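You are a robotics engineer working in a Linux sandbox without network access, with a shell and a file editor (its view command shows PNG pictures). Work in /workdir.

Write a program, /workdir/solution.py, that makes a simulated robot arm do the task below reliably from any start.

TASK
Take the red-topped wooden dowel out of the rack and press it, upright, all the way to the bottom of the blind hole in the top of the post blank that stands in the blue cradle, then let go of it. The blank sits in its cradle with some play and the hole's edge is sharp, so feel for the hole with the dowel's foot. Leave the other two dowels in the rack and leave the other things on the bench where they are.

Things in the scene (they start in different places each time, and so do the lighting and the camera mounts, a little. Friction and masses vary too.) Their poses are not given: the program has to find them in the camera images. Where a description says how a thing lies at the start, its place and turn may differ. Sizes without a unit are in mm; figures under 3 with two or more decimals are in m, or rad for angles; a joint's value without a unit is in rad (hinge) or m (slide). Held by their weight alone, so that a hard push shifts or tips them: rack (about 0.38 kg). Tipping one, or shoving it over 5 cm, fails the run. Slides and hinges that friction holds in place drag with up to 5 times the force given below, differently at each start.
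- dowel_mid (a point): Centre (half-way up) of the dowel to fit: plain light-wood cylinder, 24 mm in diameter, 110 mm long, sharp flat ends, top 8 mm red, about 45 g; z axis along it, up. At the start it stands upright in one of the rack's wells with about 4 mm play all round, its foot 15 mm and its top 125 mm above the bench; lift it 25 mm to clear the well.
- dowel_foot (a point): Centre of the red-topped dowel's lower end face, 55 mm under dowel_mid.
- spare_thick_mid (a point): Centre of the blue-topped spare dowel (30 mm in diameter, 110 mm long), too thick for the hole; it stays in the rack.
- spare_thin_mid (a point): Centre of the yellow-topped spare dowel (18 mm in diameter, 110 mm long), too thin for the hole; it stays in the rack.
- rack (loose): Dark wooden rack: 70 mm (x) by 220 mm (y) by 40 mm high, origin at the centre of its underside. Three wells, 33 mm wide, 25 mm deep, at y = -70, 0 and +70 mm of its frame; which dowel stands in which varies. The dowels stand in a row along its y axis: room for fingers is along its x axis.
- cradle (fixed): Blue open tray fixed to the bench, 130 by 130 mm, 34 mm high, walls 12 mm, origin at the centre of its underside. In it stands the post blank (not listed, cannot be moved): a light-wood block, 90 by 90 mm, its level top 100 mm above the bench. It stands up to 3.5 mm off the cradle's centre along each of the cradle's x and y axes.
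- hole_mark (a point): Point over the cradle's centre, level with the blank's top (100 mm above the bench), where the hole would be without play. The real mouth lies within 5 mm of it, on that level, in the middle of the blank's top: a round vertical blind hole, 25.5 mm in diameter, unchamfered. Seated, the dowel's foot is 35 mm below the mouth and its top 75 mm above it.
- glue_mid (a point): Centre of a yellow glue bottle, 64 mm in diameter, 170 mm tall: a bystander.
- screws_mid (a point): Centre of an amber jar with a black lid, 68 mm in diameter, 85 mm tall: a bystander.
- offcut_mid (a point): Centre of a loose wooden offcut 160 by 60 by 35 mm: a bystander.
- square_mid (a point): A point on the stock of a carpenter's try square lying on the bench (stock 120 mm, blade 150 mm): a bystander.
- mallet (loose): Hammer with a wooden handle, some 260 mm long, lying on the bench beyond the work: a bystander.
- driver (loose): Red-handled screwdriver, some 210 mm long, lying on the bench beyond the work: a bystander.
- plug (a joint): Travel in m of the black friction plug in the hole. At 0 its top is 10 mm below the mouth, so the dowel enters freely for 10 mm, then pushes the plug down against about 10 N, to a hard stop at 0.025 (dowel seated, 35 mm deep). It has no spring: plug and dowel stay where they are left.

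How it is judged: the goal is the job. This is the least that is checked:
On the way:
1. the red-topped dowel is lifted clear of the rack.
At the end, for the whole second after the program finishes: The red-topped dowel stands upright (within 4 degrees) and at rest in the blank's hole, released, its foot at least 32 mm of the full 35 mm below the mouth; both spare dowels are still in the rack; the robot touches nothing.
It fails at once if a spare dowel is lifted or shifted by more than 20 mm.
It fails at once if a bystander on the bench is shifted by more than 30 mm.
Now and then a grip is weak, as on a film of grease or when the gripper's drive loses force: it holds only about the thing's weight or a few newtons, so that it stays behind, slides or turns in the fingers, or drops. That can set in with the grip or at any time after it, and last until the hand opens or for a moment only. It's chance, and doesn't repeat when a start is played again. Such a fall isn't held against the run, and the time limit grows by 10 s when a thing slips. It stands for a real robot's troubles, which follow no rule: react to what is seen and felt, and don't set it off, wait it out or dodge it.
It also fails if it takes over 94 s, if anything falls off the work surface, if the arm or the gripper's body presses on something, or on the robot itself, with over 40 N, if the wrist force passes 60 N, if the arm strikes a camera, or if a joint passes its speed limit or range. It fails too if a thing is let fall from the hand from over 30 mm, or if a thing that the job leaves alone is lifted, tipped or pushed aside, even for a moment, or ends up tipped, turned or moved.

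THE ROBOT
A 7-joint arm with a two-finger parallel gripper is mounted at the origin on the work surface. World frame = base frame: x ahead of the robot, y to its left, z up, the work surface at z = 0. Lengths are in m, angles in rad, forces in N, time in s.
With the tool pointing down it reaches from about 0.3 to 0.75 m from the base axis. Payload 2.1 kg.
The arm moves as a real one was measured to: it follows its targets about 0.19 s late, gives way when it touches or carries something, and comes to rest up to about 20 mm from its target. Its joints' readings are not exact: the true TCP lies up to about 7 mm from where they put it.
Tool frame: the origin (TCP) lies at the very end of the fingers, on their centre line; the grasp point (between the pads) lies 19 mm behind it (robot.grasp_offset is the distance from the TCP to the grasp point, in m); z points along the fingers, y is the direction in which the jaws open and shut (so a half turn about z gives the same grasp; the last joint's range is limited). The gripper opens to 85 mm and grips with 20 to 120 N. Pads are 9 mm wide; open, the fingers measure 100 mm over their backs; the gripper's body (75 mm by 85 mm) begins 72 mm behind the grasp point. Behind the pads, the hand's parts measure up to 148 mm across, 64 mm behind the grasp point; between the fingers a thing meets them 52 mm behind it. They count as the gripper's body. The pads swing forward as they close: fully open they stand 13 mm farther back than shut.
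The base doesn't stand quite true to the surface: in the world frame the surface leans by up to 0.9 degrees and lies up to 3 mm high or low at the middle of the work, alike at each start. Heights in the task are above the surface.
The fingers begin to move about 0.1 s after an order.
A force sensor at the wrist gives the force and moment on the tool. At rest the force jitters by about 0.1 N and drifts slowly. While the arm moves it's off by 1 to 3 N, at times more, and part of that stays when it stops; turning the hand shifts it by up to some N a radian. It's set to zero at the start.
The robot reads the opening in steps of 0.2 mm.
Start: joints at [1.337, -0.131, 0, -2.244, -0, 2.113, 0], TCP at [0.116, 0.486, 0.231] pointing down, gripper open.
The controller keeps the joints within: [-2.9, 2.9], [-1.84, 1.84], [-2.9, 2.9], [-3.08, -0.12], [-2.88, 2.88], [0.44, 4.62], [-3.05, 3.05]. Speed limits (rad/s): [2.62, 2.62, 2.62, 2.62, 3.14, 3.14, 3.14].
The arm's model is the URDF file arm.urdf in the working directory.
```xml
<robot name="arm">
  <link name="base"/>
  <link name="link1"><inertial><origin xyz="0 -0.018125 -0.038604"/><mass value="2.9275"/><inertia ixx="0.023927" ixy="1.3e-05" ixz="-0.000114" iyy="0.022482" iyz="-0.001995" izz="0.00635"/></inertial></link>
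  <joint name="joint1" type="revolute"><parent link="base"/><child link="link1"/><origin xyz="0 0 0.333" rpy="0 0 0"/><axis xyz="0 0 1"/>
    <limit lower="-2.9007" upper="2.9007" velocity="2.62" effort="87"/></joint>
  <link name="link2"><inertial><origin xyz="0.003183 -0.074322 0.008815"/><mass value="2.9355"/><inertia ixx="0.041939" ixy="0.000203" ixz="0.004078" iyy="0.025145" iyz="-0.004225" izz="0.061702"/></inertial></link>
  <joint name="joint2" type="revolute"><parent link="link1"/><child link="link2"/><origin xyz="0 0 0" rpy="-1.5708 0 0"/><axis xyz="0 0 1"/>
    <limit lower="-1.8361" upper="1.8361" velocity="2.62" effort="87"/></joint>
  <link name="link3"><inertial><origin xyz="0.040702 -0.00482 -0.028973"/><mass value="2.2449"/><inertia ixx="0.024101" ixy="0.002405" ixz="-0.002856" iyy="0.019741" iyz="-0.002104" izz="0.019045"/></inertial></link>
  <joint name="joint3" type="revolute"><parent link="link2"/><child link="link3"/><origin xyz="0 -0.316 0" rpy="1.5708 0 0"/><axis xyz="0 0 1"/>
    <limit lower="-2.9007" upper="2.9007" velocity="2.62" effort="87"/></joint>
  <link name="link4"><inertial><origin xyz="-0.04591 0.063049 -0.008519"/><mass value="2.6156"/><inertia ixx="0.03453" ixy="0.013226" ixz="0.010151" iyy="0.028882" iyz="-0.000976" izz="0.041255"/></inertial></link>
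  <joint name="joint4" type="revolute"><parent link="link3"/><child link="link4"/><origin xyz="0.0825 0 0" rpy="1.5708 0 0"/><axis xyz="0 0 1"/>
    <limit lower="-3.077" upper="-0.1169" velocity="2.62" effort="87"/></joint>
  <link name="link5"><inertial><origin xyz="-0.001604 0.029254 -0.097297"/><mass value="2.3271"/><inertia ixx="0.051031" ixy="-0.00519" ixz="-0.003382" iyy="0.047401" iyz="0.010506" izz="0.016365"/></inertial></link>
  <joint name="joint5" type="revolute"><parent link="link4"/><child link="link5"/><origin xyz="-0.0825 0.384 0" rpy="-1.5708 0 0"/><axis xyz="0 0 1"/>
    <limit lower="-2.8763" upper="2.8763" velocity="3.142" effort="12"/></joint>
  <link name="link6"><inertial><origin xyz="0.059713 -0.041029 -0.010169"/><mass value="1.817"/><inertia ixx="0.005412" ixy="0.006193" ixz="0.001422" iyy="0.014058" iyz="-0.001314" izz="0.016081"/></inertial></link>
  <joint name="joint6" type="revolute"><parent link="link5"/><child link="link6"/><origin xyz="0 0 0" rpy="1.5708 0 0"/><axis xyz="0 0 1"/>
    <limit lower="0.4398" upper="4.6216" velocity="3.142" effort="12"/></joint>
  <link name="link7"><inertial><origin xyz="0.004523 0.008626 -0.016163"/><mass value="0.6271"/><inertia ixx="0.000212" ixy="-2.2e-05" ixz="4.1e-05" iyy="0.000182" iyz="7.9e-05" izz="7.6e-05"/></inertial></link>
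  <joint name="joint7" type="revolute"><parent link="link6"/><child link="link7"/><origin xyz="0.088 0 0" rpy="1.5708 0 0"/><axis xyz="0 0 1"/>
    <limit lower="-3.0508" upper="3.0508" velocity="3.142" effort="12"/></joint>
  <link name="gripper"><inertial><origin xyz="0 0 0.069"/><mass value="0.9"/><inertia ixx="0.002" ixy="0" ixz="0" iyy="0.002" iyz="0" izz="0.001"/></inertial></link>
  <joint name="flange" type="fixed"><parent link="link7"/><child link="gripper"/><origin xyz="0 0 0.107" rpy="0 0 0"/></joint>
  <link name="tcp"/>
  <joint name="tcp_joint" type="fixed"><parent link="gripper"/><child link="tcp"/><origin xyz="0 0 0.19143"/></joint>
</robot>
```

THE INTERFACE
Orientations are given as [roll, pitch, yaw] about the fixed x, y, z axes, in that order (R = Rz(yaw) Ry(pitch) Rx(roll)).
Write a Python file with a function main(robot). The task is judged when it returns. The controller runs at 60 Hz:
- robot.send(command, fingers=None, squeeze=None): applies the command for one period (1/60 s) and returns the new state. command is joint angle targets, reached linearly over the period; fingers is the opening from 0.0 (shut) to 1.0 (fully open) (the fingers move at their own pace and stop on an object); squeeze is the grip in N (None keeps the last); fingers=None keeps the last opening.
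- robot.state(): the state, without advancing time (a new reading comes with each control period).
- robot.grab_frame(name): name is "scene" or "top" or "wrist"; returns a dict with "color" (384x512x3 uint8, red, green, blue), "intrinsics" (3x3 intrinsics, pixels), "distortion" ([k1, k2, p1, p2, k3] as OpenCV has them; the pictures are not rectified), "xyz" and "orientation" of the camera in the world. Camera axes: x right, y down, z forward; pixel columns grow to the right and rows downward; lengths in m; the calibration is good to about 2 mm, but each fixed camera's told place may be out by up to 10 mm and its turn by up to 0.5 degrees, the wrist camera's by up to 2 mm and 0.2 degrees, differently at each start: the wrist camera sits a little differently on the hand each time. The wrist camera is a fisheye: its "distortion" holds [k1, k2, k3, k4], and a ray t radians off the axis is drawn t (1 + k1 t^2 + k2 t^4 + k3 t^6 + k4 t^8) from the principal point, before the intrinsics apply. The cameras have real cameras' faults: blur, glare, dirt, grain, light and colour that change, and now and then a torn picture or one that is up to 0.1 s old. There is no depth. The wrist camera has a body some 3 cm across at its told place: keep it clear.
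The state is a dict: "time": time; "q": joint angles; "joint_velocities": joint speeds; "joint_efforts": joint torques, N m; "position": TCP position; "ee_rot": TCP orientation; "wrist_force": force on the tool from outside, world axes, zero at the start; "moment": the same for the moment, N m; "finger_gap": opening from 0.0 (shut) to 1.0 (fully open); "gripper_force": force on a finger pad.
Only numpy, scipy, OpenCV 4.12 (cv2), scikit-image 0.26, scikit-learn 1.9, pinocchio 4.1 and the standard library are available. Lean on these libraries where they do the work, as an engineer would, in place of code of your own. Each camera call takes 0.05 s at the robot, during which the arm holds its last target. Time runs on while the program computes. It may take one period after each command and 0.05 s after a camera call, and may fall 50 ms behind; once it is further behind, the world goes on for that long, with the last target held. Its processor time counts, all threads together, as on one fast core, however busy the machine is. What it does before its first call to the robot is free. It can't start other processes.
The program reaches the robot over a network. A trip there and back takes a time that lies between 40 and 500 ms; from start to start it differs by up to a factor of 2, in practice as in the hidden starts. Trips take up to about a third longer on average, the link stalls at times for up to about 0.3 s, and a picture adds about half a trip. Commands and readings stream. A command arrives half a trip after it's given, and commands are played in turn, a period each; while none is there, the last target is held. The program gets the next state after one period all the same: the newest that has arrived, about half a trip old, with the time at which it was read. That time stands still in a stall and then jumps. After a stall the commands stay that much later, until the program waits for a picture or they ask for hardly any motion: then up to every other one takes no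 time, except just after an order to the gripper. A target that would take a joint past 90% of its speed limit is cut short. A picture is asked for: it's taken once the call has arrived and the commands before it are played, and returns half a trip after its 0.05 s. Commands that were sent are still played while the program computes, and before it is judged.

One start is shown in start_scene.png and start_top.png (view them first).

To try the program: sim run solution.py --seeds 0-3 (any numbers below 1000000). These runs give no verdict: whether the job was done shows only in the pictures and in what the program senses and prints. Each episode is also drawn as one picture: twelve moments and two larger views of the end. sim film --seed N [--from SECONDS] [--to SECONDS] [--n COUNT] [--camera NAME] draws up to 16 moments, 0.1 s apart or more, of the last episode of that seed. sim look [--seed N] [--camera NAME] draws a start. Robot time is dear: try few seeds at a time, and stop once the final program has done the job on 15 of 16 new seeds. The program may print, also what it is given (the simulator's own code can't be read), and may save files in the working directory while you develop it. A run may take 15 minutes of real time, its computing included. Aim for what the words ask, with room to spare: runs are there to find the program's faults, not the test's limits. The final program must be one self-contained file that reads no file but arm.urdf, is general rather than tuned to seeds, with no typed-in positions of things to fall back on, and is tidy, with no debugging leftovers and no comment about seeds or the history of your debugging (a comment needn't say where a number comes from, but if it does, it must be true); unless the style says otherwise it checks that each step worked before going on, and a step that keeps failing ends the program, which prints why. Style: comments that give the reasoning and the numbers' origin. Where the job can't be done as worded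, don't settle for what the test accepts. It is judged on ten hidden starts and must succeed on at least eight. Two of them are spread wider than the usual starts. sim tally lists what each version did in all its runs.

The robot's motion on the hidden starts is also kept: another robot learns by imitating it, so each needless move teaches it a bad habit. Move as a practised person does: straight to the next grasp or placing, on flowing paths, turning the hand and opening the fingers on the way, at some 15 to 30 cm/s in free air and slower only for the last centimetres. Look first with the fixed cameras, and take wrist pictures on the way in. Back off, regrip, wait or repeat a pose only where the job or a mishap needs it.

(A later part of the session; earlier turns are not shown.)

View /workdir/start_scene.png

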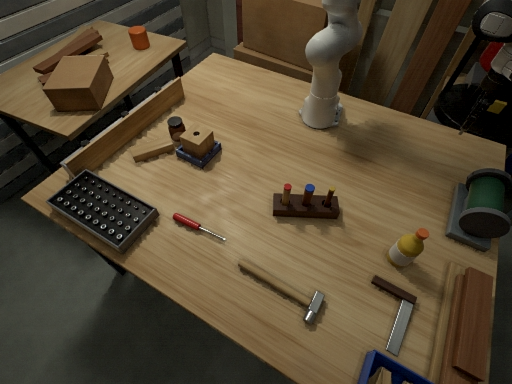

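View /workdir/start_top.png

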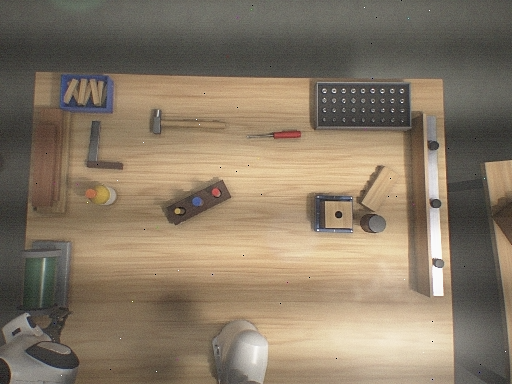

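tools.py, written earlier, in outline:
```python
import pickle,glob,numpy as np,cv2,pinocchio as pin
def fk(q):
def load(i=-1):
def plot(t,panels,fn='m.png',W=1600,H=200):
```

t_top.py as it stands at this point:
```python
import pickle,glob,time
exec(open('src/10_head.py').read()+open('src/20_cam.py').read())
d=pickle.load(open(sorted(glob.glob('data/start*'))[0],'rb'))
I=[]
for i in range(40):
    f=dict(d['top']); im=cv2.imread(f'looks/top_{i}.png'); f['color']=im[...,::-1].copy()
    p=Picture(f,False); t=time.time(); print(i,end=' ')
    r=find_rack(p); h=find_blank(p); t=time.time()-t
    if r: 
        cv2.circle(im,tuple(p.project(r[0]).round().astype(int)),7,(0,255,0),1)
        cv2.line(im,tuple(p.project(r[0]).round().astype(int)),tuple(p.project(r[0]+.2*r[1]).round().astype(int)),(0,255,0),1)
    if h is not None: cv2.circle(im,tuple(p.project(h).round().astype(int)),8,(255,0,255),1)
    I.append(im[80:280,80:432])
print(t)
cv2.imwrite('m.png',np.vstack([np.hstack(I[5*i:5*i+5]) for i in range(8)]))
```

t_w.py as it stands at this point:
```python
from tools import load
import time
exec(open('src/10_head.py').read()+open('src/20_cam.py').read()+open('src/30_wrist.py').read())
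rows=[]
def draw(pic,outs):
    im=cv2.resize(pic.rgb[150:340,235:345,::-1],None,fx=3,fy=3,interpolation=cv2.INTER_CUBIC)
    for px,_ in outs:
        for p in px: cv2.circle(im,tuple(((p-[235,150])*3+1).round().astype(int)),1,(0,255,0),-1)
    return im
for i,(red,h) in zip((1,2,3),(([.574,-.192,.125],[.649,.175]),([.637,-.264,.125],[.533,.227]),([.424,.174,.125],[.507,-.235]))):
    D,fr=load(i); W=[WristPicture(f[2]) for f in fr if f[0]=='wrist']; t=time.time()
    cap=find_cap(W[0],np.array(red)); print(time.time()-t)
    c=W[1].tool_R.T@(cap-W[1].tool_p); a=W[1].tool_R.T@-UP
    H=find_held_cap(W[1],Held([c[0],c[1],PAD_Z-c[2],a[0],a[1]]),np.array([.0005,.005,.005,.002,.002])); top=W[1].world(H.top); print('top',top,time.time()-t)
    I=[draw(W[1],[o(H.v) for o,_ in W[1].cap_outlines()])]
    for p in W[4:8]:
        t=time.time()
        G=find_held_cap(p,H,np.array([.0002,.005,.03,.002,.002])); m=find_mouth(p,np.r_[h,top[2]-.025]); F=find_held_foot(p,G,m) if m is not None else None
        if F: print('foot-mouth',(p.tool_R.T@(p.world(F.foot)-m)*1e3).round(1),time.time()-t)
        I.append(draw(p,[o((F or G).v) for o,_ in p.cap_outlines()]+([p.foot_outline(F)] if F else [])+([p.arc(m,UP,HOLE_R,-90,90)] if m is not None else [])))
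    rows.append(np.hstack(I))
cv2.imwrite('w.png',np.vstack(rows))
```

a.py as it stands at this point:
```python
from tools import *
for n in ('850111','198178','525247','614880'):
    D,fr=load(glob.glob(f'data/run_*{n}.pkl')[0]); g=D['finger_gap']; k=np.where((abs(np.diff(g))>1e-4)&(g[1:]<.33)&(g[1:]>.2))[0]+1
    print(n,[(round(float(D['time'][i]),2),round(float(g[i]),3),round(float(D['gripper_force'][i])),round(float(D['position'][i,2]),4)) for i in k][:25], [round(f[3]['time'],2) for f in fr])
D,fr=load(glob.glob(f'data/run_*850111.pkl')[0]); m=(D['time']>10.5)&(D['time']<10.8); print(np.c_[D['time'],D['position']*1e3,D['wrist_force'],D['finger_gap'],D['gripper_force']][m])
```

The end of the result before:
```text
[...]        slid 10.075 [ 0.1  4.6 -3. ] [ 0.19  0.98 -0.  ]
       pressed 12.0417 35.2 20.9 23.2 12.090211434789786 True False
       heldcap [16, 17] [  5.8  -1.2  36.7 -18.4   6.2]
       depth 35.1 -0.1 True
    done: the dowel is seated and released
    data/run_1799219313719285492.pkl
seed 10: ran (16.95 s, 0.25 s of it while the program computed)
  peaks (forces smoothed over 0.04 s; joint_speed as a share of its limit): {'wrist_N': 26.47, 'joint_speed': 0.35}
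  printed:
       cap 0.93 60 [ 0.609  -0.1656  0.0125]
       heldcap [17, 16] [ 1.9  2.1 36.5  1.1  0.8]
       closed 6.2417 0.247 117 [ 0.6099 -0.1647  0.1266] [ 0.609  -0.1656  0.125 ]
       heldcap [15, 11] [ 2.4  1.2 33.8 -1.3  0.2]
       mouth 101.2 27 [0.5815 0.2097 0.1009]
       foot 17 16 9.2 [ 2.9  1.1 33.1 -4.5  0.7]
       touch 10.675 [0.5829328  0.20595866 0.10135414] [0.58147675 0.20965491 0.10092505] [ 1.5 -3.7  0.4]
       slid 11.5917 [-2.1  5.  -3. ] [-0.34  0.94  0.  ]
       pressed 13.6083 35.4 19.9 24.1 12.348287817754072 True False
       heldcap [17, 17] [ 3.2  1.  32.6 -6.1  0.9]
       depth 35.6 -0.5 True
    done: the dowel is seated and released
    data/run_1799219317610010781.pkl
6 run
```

```bash
cd /workdir; ls pics | tail -8; cat > a.py <<'E'
from tools import load,plot,glob,fk
exec(open('src/10_head.py').read()+open('src/20_cam.py').read()+open('src/30_wrist.py').read())
I=[];P=[]
for n,cap in (('850111',[.5796,-.2134]),('198178',[.6226,-.2701]),('525247',[.424,.1751]),('614880',[.4333,.1959]),('942051',[.5632,.096]),('952508',[.5041,.0482]),('788629',[.561,-.242]),('174800',[.6148,-.2788]),('285492',[.6414,.1992]),('010781',[.609,-.1656])):
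    D,fr=load(glob.glob(f'data/run_*{n}.pkl')[0]); W=[f for f in fr if f[0]=='wrist']; p=WristPicture(W[1][2]); c=np.r_[cap,.074]
    k=W[1][1]+15
    print(n,'err at pic',(p.tool_R.T@(c-p.tool_p)*1e3).round(1),'later',(p.tool_R.T@(c-D['position'][k])*1e3).round(1),'rot',np.degrees(p.tool_R[2,:2]).round(2),D['finger_gap'][k+20].round(3))
    im=cv2.resize(p.rgb[200:330,200:390,::-1],None,fx=2,fy=2); cv2.line(im,(0,90),(380,90),(0,255,0)); I.append(im)
    if n in('952508','285492','788629'):
        m=np.arange(W[0][1],k+5); plot(D['time'][m],[(n,np.clip(1e3*(D['position'][m]-c)@p.tool_R,-15,15))],fn='t.png',H=200,W=1900); P.append(cv2.imread('t.png'))
cv2.imwrite('w.png',np.vstack([np.hstack(I[:5]),np.hstack(I[5:])]+P))
E
python3 a.py
```

View /workdir/w.png

```text
look_1.png
look_2.png
look_3.png
look_4.png
look_5.png
look_6.png
look_7.png
look_8.png
850111 err at pic [ 1.2  0.7 -2.2] later [ 0.7  0.1 -2.1] rot [-0.06 -0.02] 0.278
198178 err at pic [-0.5  0.9  0.3] later [-0.9  0.3  0.7] rot [-0.12 -0.05] 0.278
525247 err at pic [ 0.  -1.7 -2.5] later [-0.7 -1.3 -2.4] rot [-0.09 -0.04] 0.247
614880 err at pic [-0.9 -0.8  0.3] later [-0.6 -0.2 -1.9] rot [0.04 0.15] 0.247
942051 err at pic [ 0.9 -1.9 -1.9] later [-0.  -1.8 -1.4] rot [-0.15  0.05] 0.242
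952508 err at pic [ 2.4  0.  -2.2] later [ 1.4 -0.2 -1.8] rot [-0.05  0.02] 0.244
788629 err at pic [ 1.1  1.5 -0.6] later [ 1.3  1.3 -0.2] rot [-0.04 -0.05] 0.247
174800 err at pic [-0.1  1.1  0.4] later [-0.9  0.4  0.8] rot [-0.15 -0.05] 0.247
285492 err at pic [ 3.4 -0.2 -2.5] later [ 2.1 -0.7 -2.1] rot [-0.02  0.03] 0.239
010781 err at pic [ 1.7  0.8 -2.9] later [ 1.5  0.5 -2.6] rot [-0.06 -0.03] 0.247
```

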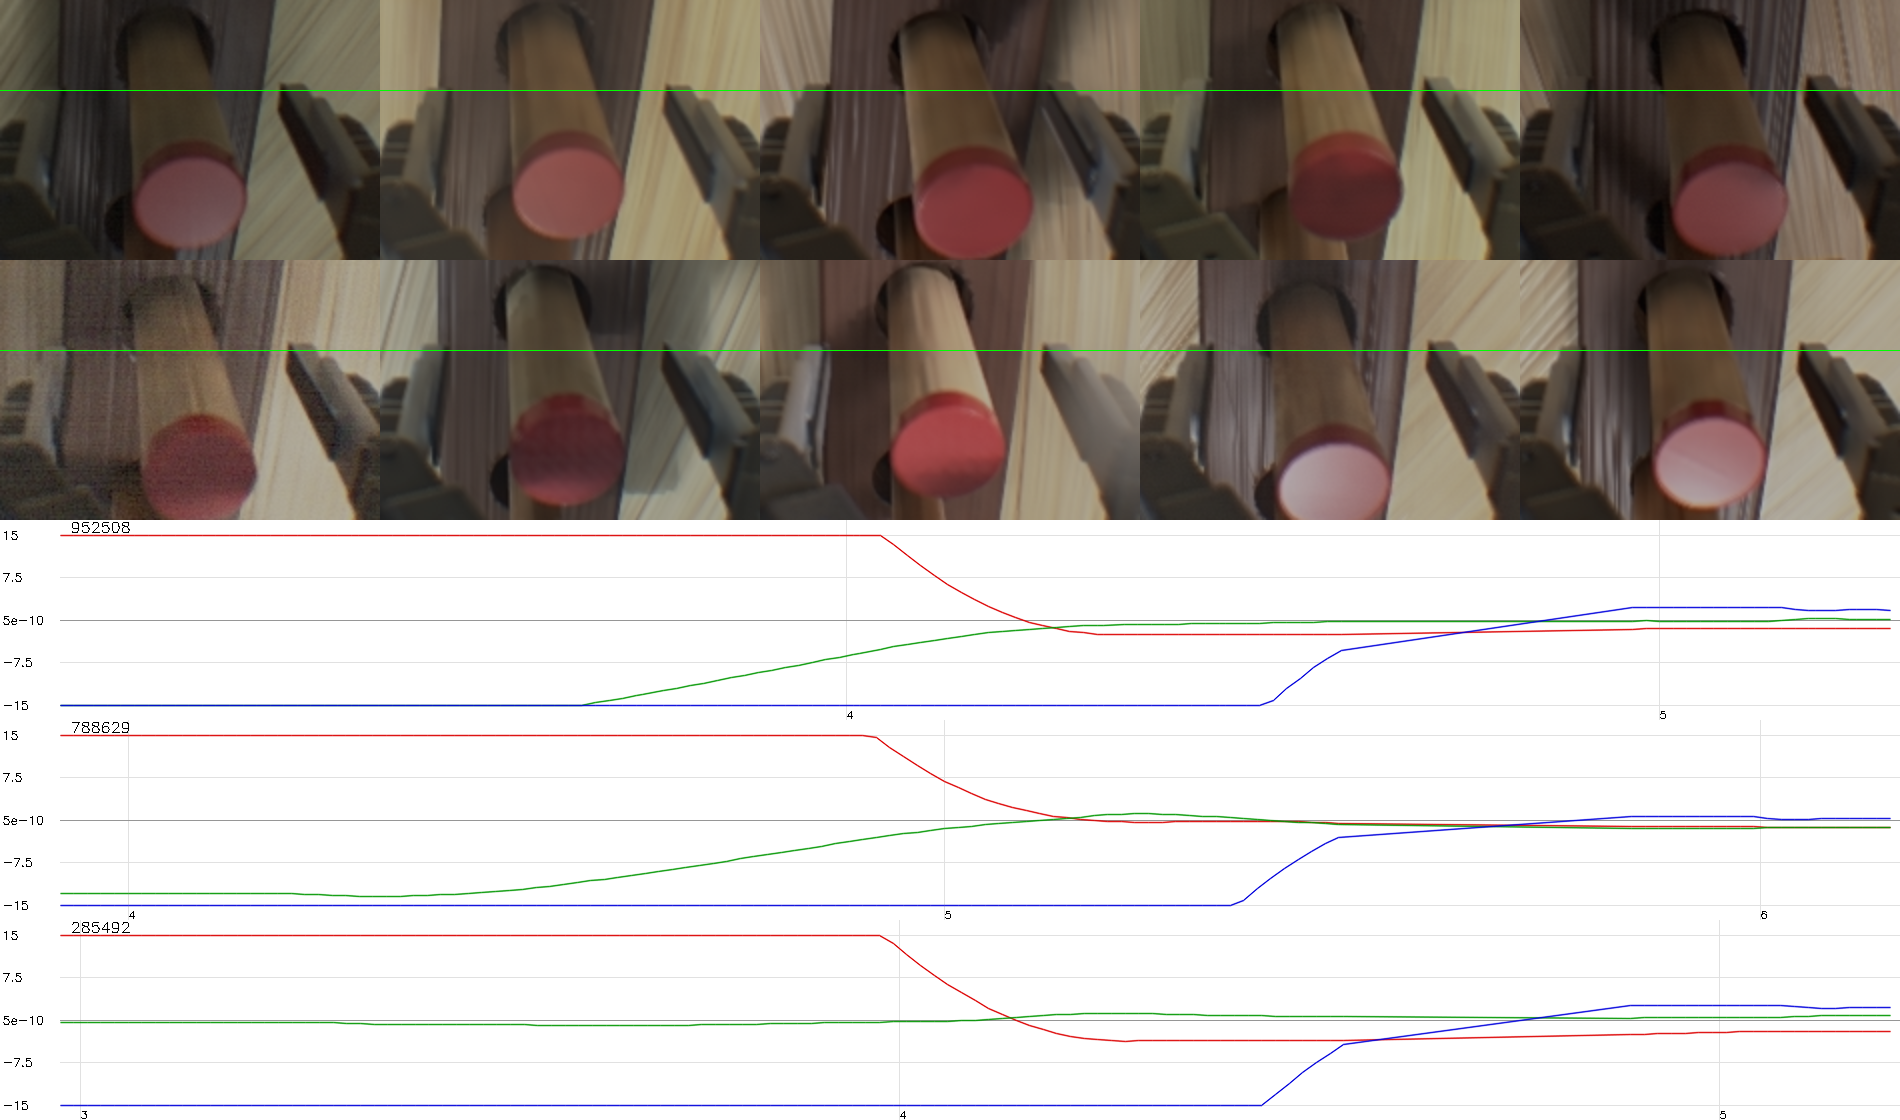

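```bash
cd /workdir; cat > a.py <<'E'
from tools import *
from scipy.signal import savgol_filter
np.set_printoptions(precision=2)
AA=[[] for _ in range(7)]
for n in ('850111','198178','525247','614880','942051','952508','788629','174800','285492','010781'):
    D,fr=load(glob.glob(f'data/run_*{n}.pkl')[0]); t=D['time']; v=D['joint_velocities']; a=savgol_filter(v,9,2,deriv=1,delta=1/60,axis=0)
    r=[]
    for q,v_,a_,e in zip(D['q'],v,a,D['joint_efforts']):
        x=e-pin.rnea(model,data,q,v_,a_); J=pin.computeFrameJacobian(model,data,q,model.getFrameId('gripper'),pin.LOCAL_WORLD_ALIGNED); r.append(x-3*J[2])
    r=np.array(r); ok=np.ones(len(t),bool); ok[[f for f in fr if f[0]=='wrist'][2][1]:]=False
    for f in fr: ok[max(0,f[1]-6):f[1]+6]=False
    s=''
    for j in range(7):
        for sg in (-1,1):
            m=ok&(sg*v[:,j]>.01); s+=f'{np.median(r[m,j]):6.2f}' if m.sum()>8 else '      '
        s+=' |'; m=ok&(abs(v[:,j])>.01); AA[j].append(np.c_[np.sign(v[m,j]),v[m,j],a[m,j],np.ones(m.sum()),r[m,j]])
    print(n,s)
for j in range(7):
    A=np.vstack(AA[j]); x=np.linalg.lstsq(A[:,:4],A[:,4],rcond=None)[0]; print(j+1,'coul,visc,inertia,bias',x,(A[:,:4]@x-A[:,4]).std().round(2),len(A))
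E
python3 a.py; ls -t pics | head -3
```

```text
850111  -1.09  0.60 | -1.63  0.59 | -0.43       | -1.32  0.84 | -0.58       | -0.74  0.78 | -0.46  0.45 |
198178  -1.13  0.67 | -1.71  0.70 | -0.59       | -1.29  0.76 | -0.60       | -0.76  0.76 | -0.45  0.44 |
525247  -1.13       | -1.36  0.60 | -0.50  0.86 | -1.40  0.82 | -0.62       | -0.81  0.64 | -0.44  0.45 |
614880  -1.11  0.59 | -1.42  0.55 |             | -1.44  0.86 | -0.62       | -0.79  0.63 | -0.44  0.45 |
942051  -1.16  0.48 | -1.55  0.71 | -0.62  0.45 | -1.36  0.65 | -0.63       | -0.85  0.64 | -0.44  0.44 |
952508  -1.10  0.48 | -1.44  0.63 | -0.60       | -1.35  0.76 | -0.62       | -0.78  0.69 | -0.45  0.46 |
788629  -1.08  0.60 | -1.55  0.55 | -0.28       | -1.35  0.82 | -0.59       | -0.74  0.77 | -0.45  0.44 |
174800  -1.14  0.70 | -1.66  0.69 | -0.61       | -1.28  0.75 | -0.60       | -0.76  0.76 | -0.45  0.44 |
285492  -1.16  0.44 | -1.81  0.78 |             | -1.26  0.69 | -0.62       | -0.79  0.73 | -0.46  0.46 |
010781  -1.08  0.66 | -1.75  0.59 | -0.61       | -1.32  0.81 | -0.57       | -0.70  0.79 | -0.46  0.45 |
1 coul,visc,inertia,bias [ 0.87 -0.02  0.11 -0.27] 0.18 2931
2 coul,visc,inertia,bias [ 1.03  0.29  0.32 -0.5 ] 0.37 3103
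3 coul,visc,inertia,bias [0.46 8.35 0.21 0.11] 0.15 268
4 coul,visc,inertia,bias [ 1.04 -0.06  0.14 -0.27] 0.19 3007
5 coul,visc,inertia,bias [0.67 1.43 0.06 0.13] 0.06 1196
6 coul,visc,inertia,bias [ 0.73  0.03  0.04 -0.03] 0.11 2742
7 coul,visc,inertia,bias [0.44 0.02 0.04 0.  ] 0.01 3003
film_16_10.png
film_16_9.png
film_16_8.png
```

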